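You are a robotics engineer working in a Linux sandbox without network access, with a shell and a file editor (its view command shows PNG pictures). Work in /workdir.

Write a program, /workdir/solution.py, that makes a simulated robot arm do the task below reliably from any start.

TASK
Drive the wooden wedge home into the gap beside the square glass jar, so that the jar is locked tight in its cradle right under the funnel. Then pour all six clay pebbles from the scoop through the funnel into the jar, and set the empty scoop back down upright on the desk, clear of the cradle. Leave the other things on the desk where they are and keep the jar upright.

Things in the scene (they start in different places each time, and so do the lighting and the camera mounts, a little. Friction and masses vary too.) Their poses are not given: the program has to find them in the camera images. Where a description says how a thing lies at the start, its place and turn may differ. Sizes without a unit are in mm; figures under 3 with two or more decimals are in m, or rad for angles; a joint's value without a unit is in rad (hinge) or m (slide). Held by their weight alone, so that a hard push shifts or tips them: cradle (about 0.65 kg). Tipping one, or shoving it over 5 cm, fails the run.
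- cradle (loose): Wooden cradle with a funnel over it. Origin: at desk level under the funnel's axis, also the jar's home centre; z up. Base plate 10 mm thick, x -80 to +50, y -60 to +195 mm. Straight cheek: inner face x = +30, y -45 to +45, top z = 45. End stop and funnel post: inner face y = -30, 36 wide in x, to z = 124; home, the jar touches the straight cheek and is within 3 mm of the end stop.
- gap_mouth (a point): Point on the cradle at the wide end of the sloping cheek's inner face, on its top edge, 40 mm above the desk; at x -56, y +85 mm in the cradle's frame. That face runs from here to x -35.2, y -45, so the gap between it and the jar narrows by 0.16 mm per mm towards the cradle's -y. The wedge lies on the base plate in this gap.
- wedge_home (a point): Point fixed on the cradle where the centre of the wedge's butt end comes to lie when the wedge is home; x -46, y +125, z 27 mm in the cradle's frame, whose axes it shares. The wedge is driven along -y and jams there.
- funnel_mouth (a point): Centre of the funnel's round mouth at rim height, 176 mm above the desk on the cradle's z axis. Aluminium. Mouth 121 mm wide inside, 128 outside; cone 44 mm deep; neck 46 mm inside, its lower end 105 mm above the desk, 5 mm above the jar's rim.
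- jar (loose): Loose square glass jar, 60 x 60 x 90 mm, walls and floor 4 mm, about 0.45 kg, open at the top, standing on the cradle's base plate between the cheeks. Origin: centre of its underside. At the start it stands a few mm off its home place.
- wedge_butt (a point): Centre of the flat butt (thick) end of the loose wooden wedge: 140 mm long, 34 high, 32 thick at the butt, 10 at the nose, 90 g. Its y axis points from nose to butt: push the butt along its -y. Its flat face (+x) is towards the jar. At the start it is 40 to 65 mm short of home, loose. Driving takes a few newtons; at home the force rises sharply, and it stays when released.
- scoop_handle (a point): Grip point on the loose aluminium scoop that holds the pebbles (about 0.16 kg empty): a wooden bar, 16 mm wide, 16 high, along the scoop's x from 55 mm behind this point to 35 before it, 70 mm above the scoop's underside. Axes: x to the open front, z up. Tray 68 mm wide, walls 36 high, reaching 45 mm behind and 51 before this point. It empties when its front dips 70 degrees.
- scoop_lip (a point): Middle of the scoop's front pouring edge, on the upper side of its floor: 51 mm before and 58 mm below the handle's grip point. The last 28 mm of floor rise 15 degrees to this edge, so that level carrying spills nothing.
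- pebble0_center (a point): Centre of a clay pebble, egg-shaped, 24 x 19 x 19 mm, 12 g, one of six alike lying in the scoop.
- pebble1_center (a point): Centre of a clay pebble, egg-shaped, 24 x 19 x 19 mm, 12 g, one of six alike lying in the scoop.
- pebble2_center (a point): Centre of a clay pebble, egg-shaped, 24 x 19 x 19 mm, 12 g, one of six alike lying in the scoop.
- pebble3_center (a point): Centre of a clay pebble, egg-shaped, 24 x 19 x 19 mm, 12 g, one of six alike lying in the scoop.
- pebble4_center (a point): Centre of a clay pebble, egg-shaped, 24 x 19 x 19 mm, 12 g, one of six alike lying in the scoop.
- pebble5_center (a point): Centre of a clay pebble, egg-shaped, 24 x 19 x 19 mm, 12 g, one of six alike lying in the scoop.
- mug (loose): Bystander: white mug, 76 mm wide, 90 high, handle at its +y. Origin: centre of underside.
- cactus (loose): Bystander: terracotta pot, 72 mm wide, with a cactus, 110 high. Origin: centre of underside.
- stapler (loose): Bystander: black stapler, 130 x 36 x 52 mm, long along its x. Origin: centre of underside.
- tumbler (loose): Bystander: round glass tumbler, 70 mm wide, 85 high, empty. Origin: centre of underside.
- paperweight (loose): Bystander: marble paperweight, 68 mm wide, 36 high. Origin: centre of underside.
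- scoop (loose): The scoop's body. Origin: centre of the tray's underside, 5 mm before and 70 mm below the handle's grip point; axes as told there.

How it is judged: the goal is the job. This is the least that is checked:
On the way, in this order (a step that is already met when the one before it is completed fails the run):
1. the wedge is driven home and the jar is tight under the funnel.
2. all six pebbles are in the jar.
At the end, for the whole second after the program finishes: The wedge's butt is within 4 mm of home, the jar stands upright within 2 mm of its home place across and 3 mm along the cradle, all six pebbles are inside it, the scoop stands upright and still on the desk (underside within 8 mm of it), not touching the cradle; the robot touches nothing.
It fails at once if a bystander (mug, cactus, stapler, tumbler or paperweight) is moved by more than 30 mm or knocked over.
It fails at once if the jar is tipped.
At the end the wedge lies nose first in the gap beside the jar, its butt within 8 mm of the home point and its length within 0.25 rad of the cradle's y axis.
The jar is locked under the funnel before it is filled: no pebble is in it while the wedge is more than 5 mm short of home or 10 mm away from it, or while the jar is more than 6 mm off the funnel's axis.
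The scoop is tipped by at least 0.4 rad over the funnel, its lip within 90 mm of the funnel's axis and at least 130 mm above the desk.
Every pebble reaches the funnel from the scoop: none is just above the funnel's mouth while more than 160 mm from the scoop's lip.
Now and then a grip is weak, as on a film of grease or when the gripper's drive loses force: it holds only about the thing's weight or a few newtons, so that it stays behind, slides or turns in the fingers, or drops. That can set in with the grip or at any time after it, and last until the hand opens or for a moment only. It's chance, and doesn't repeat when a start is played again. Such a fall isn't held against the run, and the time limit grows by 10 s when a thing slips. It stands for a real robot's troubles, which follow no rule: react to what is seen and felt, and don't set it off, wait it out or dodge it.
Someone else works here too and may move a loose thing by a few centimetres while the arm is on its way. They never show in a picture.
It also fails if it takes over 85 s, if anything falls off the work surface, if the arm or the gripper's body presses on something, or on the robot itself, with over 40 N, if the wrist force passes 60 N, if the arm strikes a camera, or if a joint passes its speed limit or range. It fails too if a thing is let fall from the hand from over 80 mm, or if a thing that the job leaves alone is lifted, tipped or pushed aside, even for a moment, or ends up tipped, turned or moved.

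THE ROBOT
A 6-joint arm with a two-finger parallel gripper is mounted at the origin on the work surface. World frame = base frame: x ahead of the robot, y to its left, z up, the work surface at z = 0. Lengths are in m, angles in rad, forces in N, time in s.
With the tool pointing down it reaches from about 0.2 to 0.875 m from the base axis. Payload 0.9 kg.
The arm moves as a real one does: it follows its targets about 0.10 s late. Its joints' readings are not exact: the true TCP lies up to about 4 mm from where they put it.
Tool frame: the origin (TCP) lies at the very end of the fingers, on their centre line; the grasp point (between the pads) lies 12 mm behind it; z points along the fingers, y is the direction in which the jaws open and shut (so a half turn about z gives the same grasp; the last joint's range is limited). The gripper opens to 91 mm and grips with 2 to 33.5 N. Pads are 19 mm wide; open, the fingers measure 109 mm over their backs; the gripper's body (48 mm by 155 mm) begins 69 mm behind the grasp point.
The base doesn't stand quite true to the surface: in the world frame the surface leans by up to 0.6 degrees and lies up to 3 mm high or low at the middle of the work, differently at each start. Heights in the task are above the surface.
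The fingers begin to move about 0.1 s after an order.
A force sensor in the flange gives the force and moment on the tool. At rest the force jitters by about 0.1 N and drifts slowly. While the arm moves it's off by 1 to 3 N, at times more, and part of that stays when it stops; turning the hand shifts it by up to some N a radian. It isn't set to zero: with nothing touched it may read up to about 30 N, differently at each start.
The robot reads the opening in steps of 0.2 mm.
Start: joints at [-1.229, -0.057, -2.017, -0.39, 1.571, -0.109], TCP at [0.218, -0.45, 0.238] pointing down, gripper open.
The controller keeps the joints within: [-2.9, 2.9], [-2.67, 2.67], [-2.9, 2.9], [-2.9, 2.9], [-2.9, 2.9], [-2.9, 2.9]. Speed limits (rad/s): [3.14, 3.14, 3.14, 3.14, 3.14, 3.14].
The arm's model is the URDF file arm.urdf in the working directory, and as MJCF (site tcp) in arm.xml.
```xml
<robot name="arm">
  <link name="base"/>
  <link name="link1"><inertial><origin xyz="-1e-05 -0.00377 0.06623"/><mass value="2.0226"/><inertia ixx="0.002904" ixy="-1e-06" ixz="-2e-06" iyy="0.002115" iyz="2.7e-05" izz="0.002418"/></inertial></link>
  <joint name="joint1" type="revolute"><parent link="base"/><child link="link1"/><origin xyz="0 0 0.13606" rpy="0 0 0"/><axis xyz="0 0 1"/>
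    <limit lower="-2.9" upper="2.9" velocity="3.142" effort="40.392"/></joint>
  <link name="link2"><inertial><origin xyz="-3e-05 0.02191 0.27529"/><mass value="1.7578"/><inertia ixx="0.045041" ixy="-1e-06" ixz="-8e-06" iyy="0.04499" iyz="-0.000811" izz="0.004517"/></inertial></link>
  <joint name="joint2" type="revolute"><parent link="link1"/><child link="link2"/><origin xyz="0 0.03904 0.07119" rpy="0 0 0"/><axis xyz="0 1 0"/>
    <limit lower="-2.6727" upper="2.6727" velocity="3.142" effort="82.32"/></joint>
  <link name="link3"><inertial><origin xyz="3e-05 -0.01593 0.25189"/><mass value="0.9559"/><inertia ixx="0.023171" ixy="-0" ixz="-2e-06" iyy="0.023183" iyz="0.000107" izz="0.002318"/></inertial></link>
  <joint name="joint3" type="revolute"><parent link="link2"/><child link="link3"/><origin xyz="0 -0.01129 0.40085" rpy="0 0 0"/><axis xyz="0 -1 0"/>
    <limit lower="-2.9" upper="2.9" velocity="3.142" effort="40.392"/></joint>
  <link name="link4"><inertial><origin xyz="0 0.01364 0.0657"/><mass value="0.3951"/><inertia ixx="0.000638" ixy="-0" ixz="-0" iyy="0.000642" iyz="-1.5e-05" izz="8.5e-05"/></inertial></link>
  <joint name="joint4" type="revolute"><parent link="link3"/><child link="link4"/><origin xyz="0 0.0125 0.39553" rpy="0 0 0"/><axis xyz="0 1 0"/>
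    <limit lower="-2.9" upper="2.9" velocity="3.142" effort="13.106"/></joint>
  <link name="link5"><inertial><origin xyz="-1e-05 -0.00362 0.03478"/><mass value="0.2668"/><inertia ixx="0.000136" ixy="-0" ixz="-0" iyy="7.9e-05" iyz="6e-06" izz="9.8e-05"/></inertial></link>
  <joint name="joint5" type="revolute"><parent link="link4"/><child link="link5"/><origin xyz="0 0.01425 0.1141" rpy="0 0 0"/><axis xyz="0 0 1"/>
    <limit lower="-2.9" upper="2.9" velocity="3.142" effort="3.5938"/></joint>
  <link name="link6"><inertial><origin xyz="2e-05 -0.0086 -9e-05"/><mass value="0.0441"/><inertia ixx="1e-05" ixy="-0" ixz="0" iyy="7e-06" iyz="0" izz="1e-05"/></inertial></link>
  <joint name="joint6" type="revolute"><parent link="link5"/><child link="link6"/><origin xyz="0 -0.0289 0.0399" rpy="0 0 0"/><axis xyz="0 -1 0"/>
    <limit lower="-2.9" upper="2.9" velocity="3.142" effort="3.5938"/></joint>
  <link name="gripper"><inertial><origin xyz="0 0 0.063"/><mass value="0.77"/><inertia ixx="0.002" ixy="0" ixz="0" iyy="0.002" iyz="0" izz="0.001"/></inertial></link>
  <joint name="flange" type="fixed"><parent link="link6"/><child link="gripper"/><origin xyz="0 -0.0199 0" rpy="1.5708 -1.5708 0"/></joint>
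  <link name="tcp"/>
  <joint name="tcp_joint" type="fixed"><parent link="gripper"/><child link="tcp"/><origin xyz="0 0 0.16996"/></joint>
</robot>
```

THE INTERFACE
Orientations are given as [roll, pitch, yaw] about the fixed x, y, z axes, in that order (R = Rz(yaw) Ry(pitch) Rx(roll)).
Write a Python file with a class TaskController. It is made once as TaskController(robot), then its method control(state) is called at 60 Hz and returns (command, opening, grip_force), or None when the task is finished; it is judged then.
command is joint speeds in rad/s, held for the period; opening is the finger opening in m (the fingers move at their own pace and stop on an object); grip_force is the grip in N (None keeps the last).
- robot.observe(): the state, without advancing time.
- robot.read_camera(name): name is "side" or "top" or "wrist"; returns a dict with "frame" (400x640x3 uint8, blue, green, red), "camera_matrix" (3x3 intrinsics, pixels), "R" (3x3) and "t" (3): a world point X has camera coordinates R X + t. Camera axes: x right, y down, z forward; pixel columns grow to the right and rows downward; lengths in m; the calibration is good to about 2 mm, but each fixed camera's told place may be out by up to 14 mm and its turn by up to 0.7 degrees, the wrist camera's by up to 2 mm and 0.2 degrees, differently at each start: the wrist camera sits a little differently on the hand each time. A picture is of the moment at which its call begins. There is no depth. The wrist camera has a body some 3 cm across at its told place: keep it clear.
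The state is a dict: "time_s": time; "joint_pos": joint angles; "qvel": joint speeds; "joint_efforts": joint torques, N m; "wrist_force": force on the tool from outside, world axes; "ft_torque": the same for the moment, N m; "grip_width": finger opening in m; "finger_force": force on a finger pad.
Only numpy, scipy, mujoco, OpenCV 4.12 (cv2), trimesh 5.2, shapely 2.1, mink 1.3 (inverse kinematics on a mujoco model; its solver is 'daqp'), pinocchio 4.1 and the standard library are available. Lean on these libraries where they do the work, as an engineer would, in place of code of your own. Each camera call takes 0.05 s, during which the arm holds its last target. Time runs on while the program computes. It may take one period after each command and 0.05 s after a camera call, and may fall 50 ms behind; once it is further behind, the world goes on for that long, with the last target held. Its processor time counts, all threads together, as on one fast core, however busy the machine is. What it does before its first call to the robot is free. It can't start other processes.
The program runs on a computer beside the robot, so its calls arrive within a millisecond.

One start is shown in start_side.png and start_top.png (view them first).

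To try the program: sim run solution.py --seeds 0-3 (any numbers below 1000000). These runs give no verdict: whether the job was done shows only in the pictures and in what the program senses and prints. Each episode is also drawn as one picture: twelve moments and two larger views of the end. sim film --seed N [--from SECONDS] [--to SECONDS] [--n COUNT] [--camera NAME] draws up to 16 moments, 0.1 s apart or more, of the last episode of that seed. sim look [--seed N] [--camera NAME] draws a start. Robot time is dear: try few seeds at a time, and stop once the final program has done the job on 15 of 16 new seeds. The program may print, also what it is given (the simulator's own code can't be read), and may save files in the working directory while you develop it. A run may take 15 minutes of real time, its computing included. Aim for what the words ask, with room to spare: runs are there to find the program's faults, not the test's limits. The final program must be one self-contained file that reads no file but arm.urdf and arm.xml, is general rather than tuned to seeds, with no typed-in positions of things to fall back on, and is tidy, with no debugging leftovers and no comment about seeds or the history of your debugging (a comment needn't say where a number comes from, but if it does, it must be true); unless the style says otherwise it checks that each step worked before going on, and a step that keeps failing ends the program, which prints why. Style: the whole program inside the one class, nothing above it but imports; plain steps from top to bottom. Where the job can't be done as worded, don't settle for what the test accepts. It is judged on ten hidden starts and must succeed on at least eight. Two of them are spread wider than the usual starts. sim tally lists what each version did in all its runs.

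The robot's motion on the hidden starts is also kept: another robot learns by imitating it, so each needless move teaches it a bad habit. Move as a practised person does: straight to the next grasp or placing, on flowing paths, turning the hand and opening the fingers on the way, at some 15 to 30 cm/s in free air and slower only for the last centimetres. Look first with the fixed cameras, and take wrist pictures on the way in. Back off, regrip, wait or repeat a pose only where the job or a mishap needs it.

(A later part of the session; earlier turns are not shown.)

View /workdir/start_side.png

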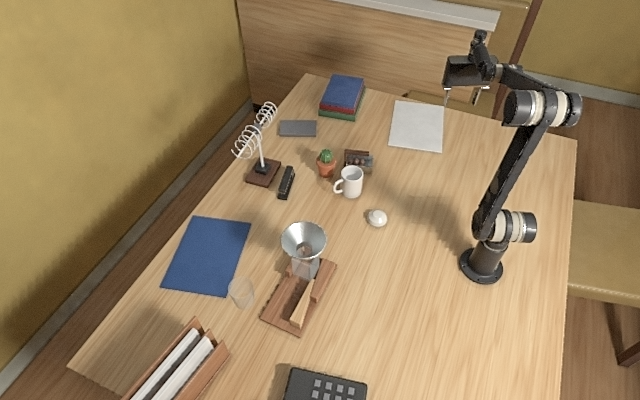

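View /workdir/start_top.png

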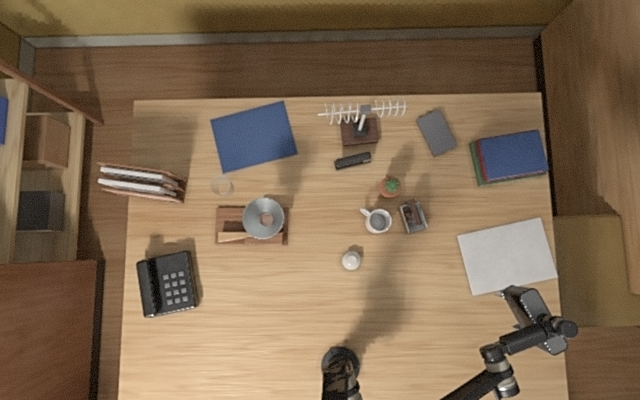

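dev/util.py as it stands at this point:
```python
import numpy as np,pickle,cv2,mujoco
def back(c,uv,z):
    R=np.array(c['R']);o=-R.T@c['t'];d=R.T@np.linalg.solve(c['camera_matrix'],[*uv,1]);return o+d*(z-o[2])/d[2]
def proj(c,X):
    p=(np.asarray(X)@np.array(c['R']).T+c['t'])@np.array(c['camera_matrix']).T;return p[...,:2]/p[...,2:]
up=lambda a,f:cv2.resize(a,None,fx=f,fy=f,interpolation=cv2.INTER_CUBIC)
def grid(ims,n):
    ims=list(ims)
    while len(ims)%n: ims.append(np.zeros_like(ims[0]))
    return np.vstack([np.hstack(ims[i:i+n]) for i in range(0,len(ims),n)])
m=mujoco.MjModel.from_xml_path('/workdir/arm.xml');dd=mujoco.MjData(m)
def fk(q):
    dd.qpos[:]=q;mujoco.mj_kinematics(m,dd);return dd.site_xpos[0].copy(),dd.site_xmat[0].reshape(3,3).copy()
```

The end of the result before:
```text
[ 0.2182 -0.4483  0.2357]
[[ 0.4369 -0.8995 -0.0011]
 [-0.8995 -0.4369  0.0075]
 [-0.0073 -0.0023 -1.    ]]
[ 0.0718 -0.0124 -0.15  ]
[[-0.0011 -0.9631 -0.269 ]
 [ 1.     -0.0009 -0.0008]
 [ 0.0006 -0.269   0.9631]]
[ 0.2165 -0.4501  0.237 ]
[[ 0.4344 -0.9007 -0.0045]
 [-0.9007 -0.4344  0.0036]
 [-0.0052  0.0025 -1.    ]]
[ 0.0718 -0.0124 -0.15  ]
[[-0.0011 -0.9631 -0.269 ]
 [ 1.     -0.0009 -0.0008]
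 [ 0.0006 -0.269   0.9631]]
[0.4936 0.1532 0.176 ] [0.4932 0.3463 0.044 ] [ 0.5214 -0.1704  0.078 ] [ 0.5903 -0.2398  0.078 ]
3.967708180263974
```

```bash
cd /workdir; cat > dev/expl.py <<'E'
import numpy as np, pickle, mujoco, mink
from scipy.spatial.transform import Rotation as Rot
class TaskController:
    def __init__(s, robot):
        s.r=robot; s.m=mujoco.MjModel.from_xml_path('arm.xml'); s.c=mink.Configuration(s.m)
        s.task=mink.FrameTask('tcp','site',1.0,0.3)
        st=robot.observe(); s.c.update(st['joint_pos']); T=s.c.get_transform_frame_to_world('tcp','site')
        R=T.rotation().as_matrix()
        s.base=np.r_[T.translation(),np.arctan2(R[1,0],R[0,0]),0]; s.goal=s.base.copy(); s.strokes=[]; s.t=0; s.op=.091
        s.log=[]; s.pics=[]; s.g=s.job(); s.st=st
    def go(s,g,speed=.28,ramp=.4,wait=True):
        d=np.array(g)-s.goal; T=max(np.linalg.norm(d[:3])/speed,abs(d[3])/1.3,abs(d[4])/.9,ramp)
        s.strokes.append((d,s.t,T,ramp)); s.goal=np.array(g,float); e=s.t+T+ramp
        while wait and s.t<e: yield
    def wait(s,T):
        e=s.t+T
        while s.t<e: yield
    def pic(s):
        st=s.r.observe(); c=s.r.read_camera('wrist'); c['state']=st; s.pics.append(c)
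    def see(s,g,**k):
        yield from s.go(g,**k); yield from s.wait(.35); s.pic(); yield
    def job(s):
        h=-.79; x,y=.56,-.21
        for g in ([x-.03,y+.03,.25,h,0],[x,y,.15,h,-.43],[x,y,.10,h,-.43],[x,y,.15,h,.43],[x,y,.15,h+1.57,.5],[x,y,.15,h+1.57,-.5],[x,y,.16,h+3.14,.5]):
            yield from s.see(g)
        yield from s.go([x,y,.27,1.57,0])
        yield from s.go([.47,.32,.27,1.35,0],wait=False)
        s.op=0
        for i in range(6):
            yield from s.wait(.35); s.pic()
        for g in ([.47,.30,.27,1.35,0],[.48,.34,.2,1.35,.26],[.49,.37,.12,1.35,.26],[.49,.38,.07,1.35,.26]):
            yield from s.see(g)
        for n in ('side','top'): s.pics.append(s.r.read_camera(n))
        yield from s.go([.47,.3,.23,1.35,.26])
        yield from s.see([.47,.12,.23,1.35,-.3])
        pickle.dump((s.log,s.pics),open('data/expl.pkl','wb'))
    def control(s,st):
        s.st=st
        try: next(s.g)
        except StopIteration: return None
        s.t+=1/60
        p=s.base.copy()
        for d,t0,T,r in s.strokes:
            f=lambda u: 0 if u<0 else (u-r/2 if u>r else u/2-r/2/np.pi*np.sin(np.pi*u/r))
            p+=d*(f(s.t-t0)-f(s.t-t0-T))/T
        R=Rot.from_euler('ZYX',[p[3],p[4],np.pi]).as_matrix()
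        s.task.set_target(mink.SE3.from_rotation_and_translation(mink.SO3.from_matrix(R),p[:3]))
        v=mink.solve_ik(s.c,[s.task],1/60,'daqp',damping=1e-6); s.c.integrate_inplace(v,1/60)
        s.log.append(dict(st,qc=s.c.q.copy(),p=p))
        return v,s.op,20
E
sim run dev/expl.py --seeds 0; cd dev; python -c "
from util import *
log,pics=pickle.load(open('../data/expl.pkl','rb'))
cv2.imwrite('../m.png',grid([p['frame'] for p in pics],3))
cv2.imwrite('../m2.png',grid([up(p['frame'][60:400,140:520],2.4) for p in [pics[i] for i in (1,2,3,4)]],2))
"
```

View /workdir/m.png

View /workdir/m2.png

```text
seed 0: ran (25.05 s, 0.05 s of it while the program computed)
  peaks (forces smoothed over 0.04 s; joint_speed as a share of its limit): {'wrist_N': 2.14, 'joint_speed': 0.62}
seed 0 drawn, picture: /workdir/pics/film_3_0.png
1 run
```

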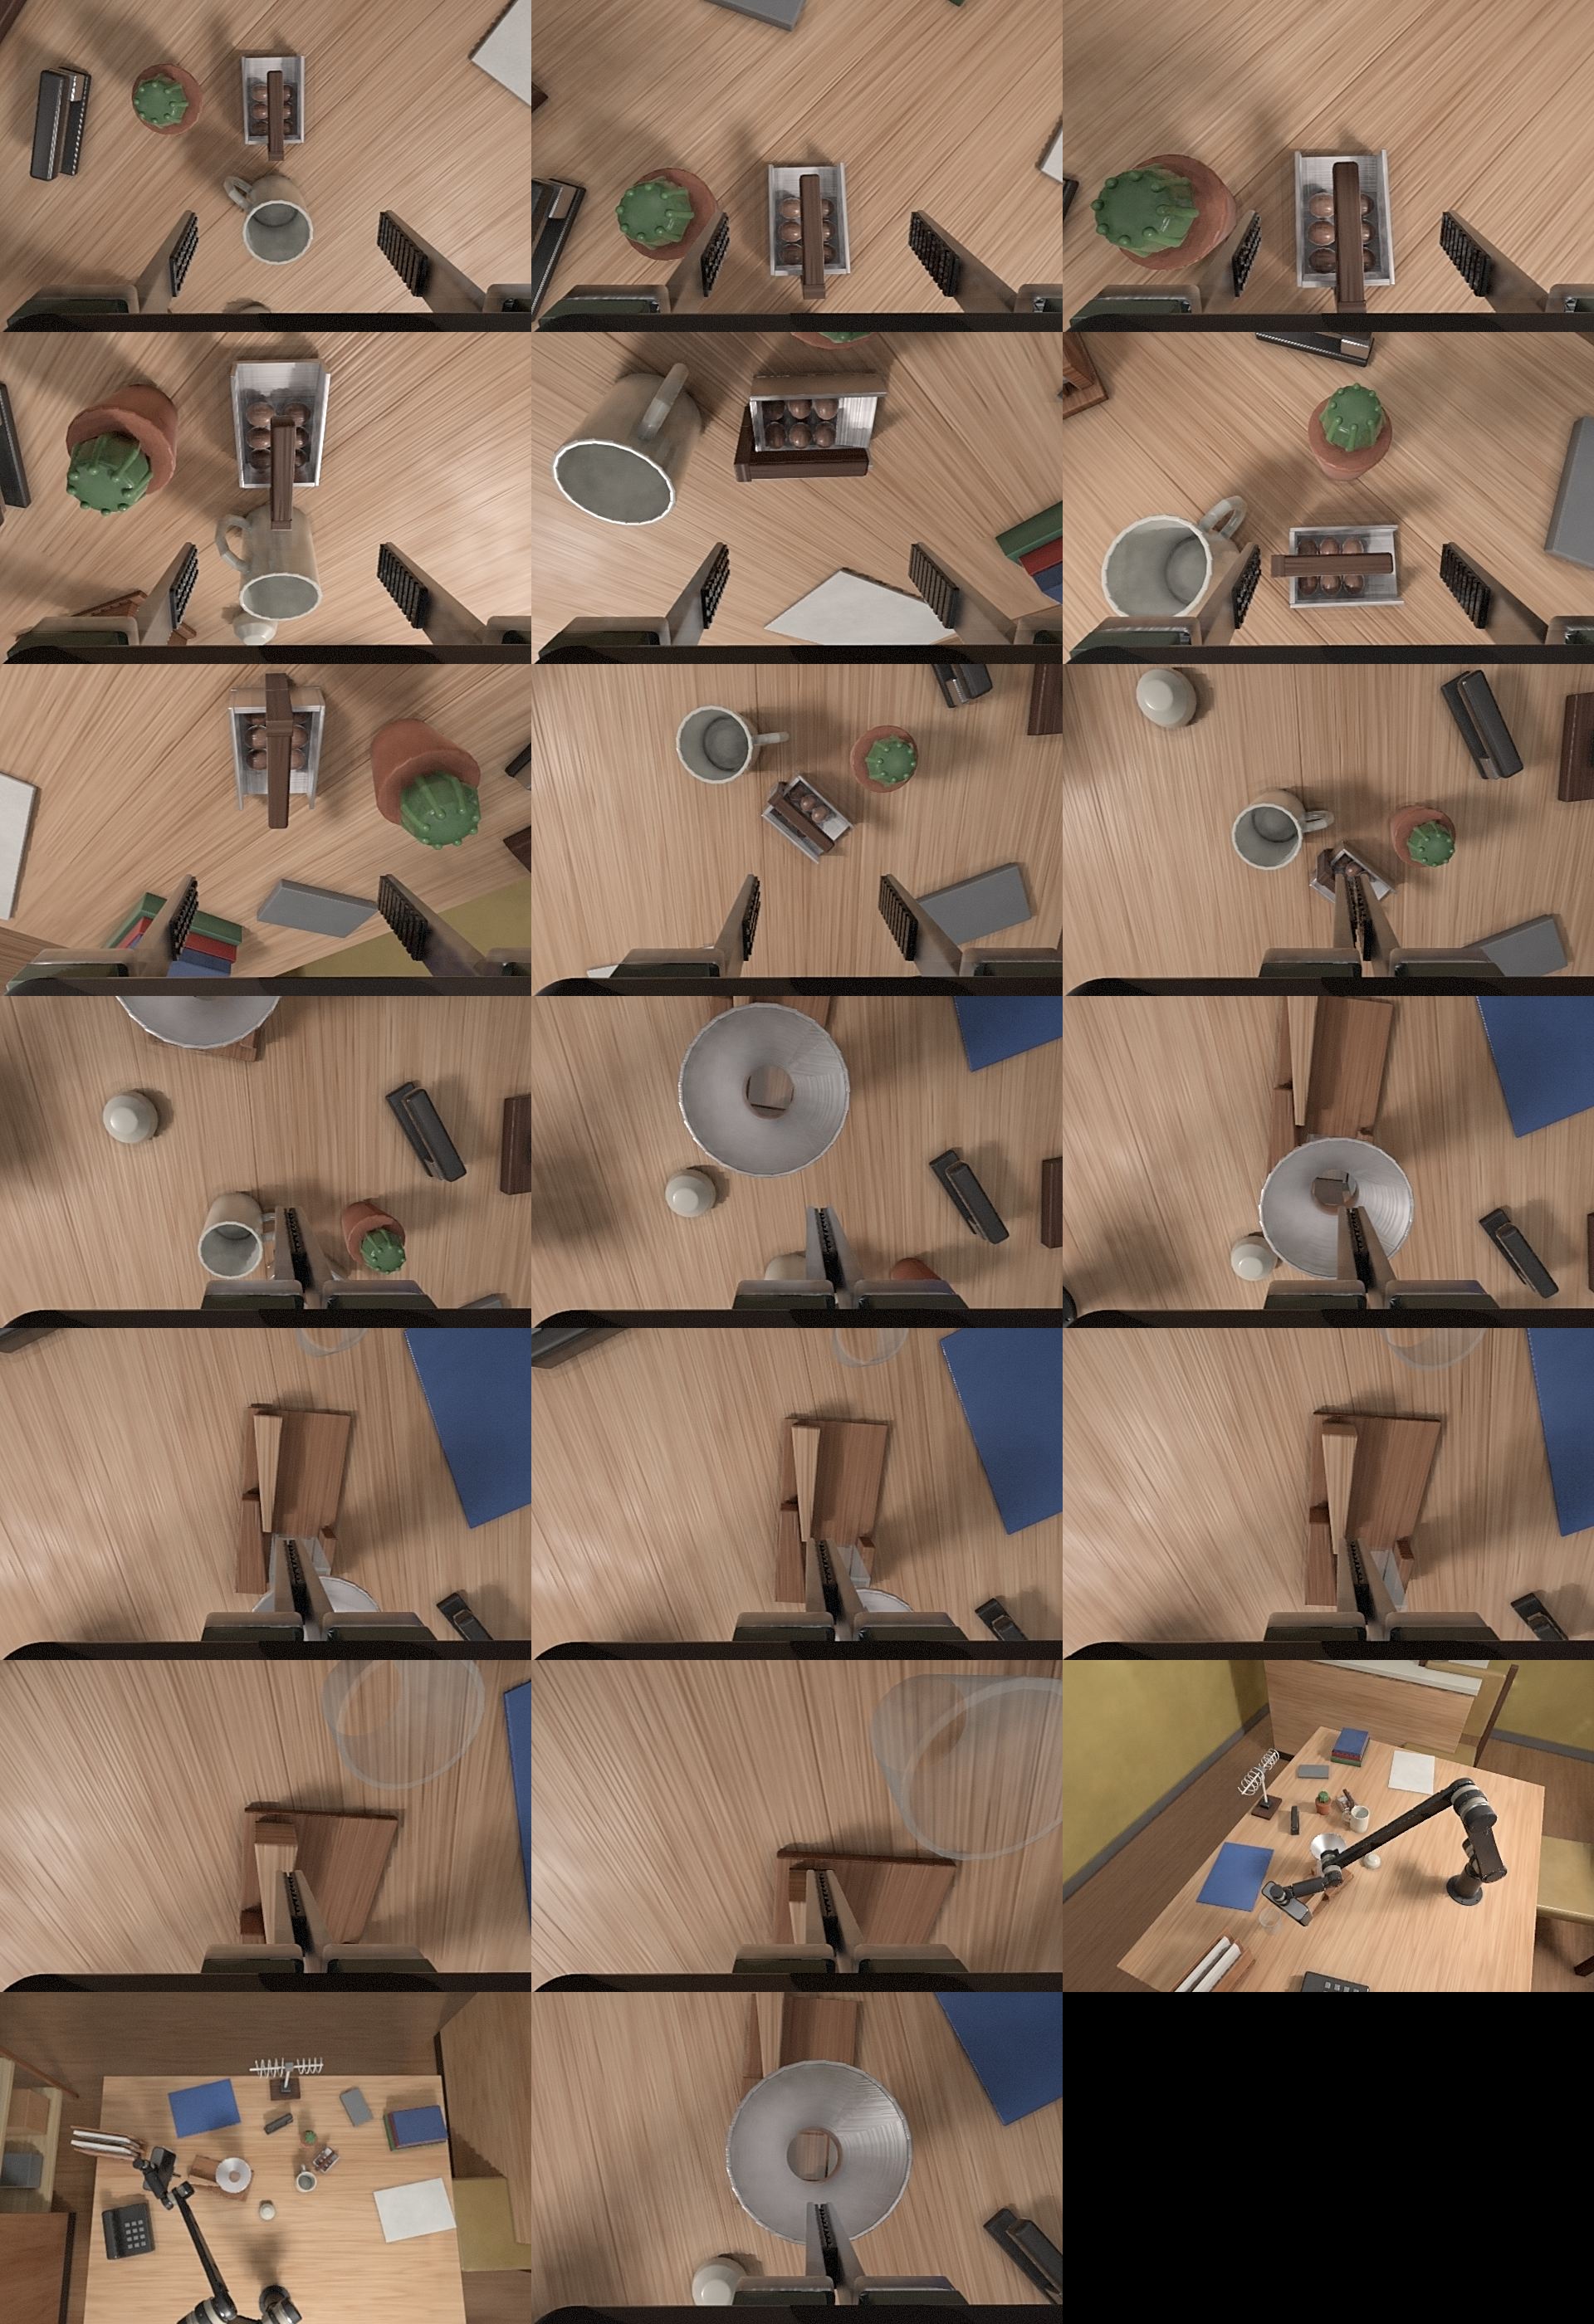

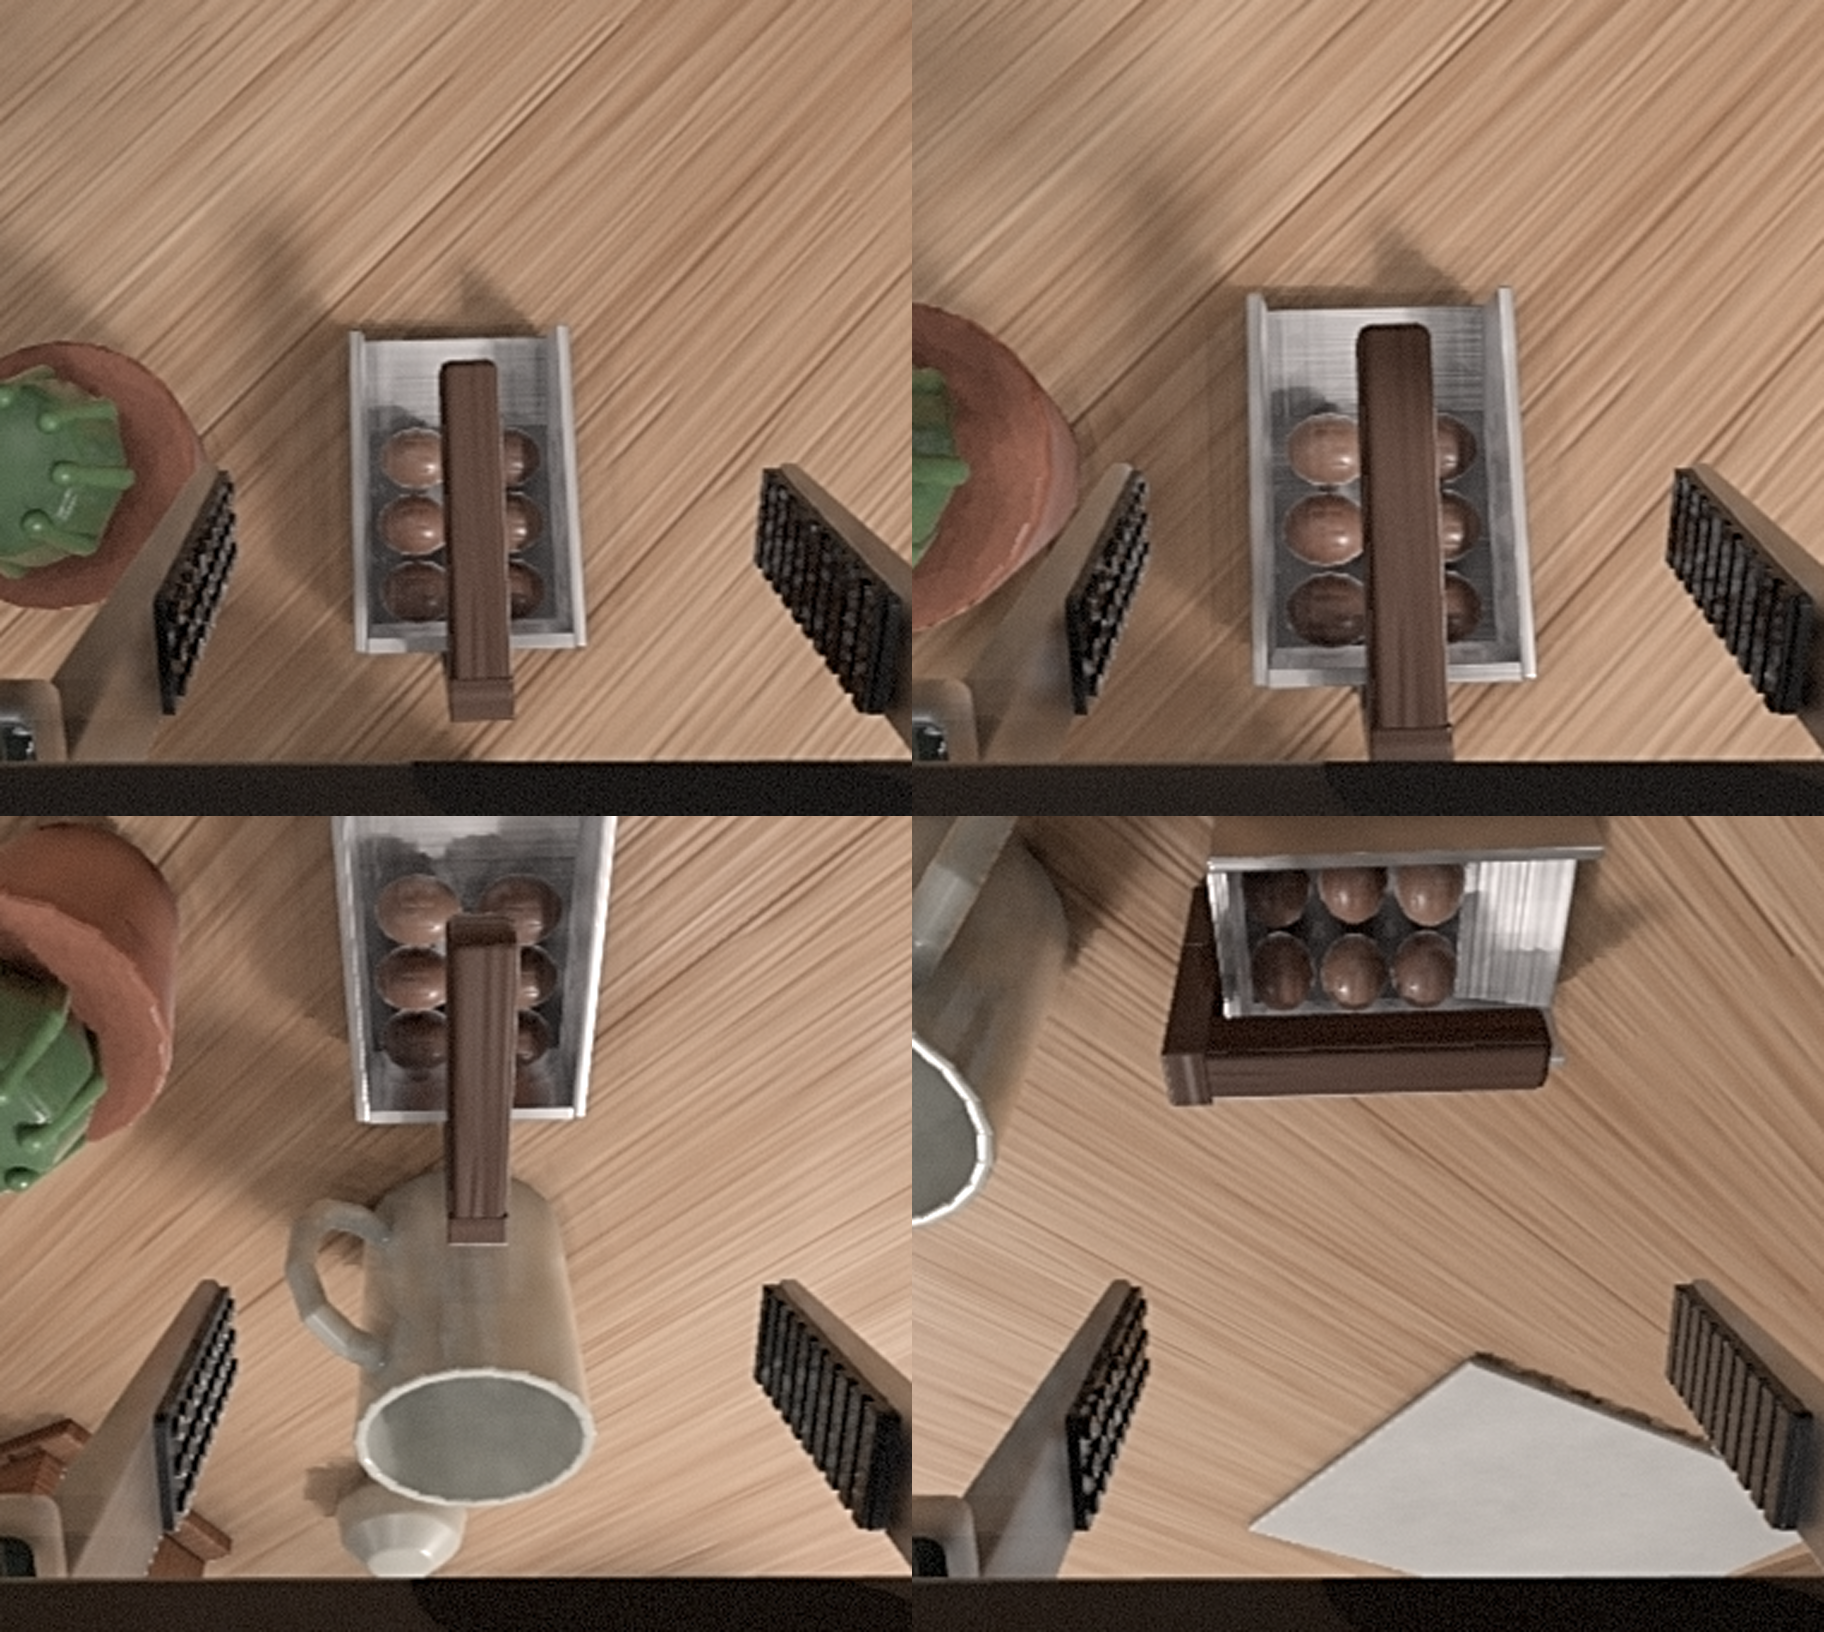

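```bash
cd /workdir/dev; cat >> util.py <<'E'
def plot(series,fn,W=1600,H=220):
    out=[]
    for name,t,ys in series:
        im=np.full((H,W,3),255,np.uint8);ys=np.array(ys,float).reshape(len(t),-1);lo,hi=np.nanmin(ys),np.nanmax(ys);t=np.array(t)
        X=lambda v:(v-t[0])/(t[-1]-t[0])*(W-1);Y=lambda v:H-5-(v-lo)/(hi-lo+1e-9)*(H-10)
        step=1 if t[-1]-t[0]>6 else .25
        for k in np.arange(np.ceil(t[0]),t[-1],step): cv2.line(im,(int(X(k)),0),(int(X(k)),H),(225,)*3);cv2.putText(im,f'{k:g}',(int(X(k)),H-3),0,.4,(0,0,0))
        if lo<0<hi: cv2.line(im,(0,int(Y(0))),(W,int(Y(0))),(180,)*3)
        for j in range(ys.shape[1]): cv2.polylines(im,[np.c_[X(t),Y(ys[:,j])].astype(np.int32)],False,[(0,0,220),(0,160,0),(220,0,0),(0,160,200),(200,0,200),(0,0,0)][j%6])
        cv2.putText(im,f'{name} [{lo:.4g},{hi:.4g}]',(5,15),0,.5,(0,0,0));im[-1]=0;out.append(im)
    cv2.imwrite(fn,np.vstack(out))
E
python -c "
from util import *
np.set_printoptions(precision=4,suppress=True)
log,pics=pickle.load(open('../data/expl.pkl','rb'))
A=lambda k:np.array([l[k] for l in log]);t=A('time_s')
P=np.array([fk(q)[0] for q in A('joint_pos')])
sp=np.linalg.norm(np.gradient(P,t,axis=0),axis=1)
plot([('err',t,np.clip(P-A('p')[:,:3],-.005,.005)),('speed',t,sp),('qvel',t,A('qvel')),('F',t,A('wrist_force')-A('wrist_force')[0]),('T',t,A('ft_torque')-A('ft_torque')[0]),('w',t,A('grip_width')),('ff',t,A('finger_force'))],'../m.png')
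for c in pics:
  if 'state' in c:
    p,R=fk(c['state']['joint_pos']);print(R.T@(-c['R'].T@c['t']-p),c['state']['time_s'])
"
```

View /workdir/m.png

View /workdir/pics/film_3_0.png

```text
[ 0.0718 -0.0124 -0.15  ] 2.25
[ 0.0718 -0.0124 -0.15  ] 3.5667
[ 0.0718 -0.0124 -0.15  ] 4.8167
[ 0.0718 -0.0124 -0.15  ] 6.6167
[ 0.0718 -0.0124 -0.15  ] 8.65
[ 0.0718 -0.0124 -0.15  ] 10.5833
[ 0.0718 -0.0124 -0.15  ] 12.6167
[ 0.0718 -0.0124 -0.15  ] 14.0333
[ 0.0718 -0.0124 -0.15  ] 14.4333
[ 0.0718 -0.0124 -0.15  ] 14.8333
[ 0.0718 -0.0124 -0.15  ] 15.2333
[ 0.0718 -0.0124 -0.15  ] 15.6333
[ 0.0718 -0.0124 -0.15  ] 16.0333
[ 0.0718 -0.0124 -0.15  ] 17.25
[ 0.0718 -0.0125 -0.15  ] 18.5
[ 0.0718 -0.0124 -0.15  ] 19.75
[ 0.0718 -0.0124 -0.15  ] 21.0
[ 0.0718 -0.0124 -0.15  ] 23.6333
```

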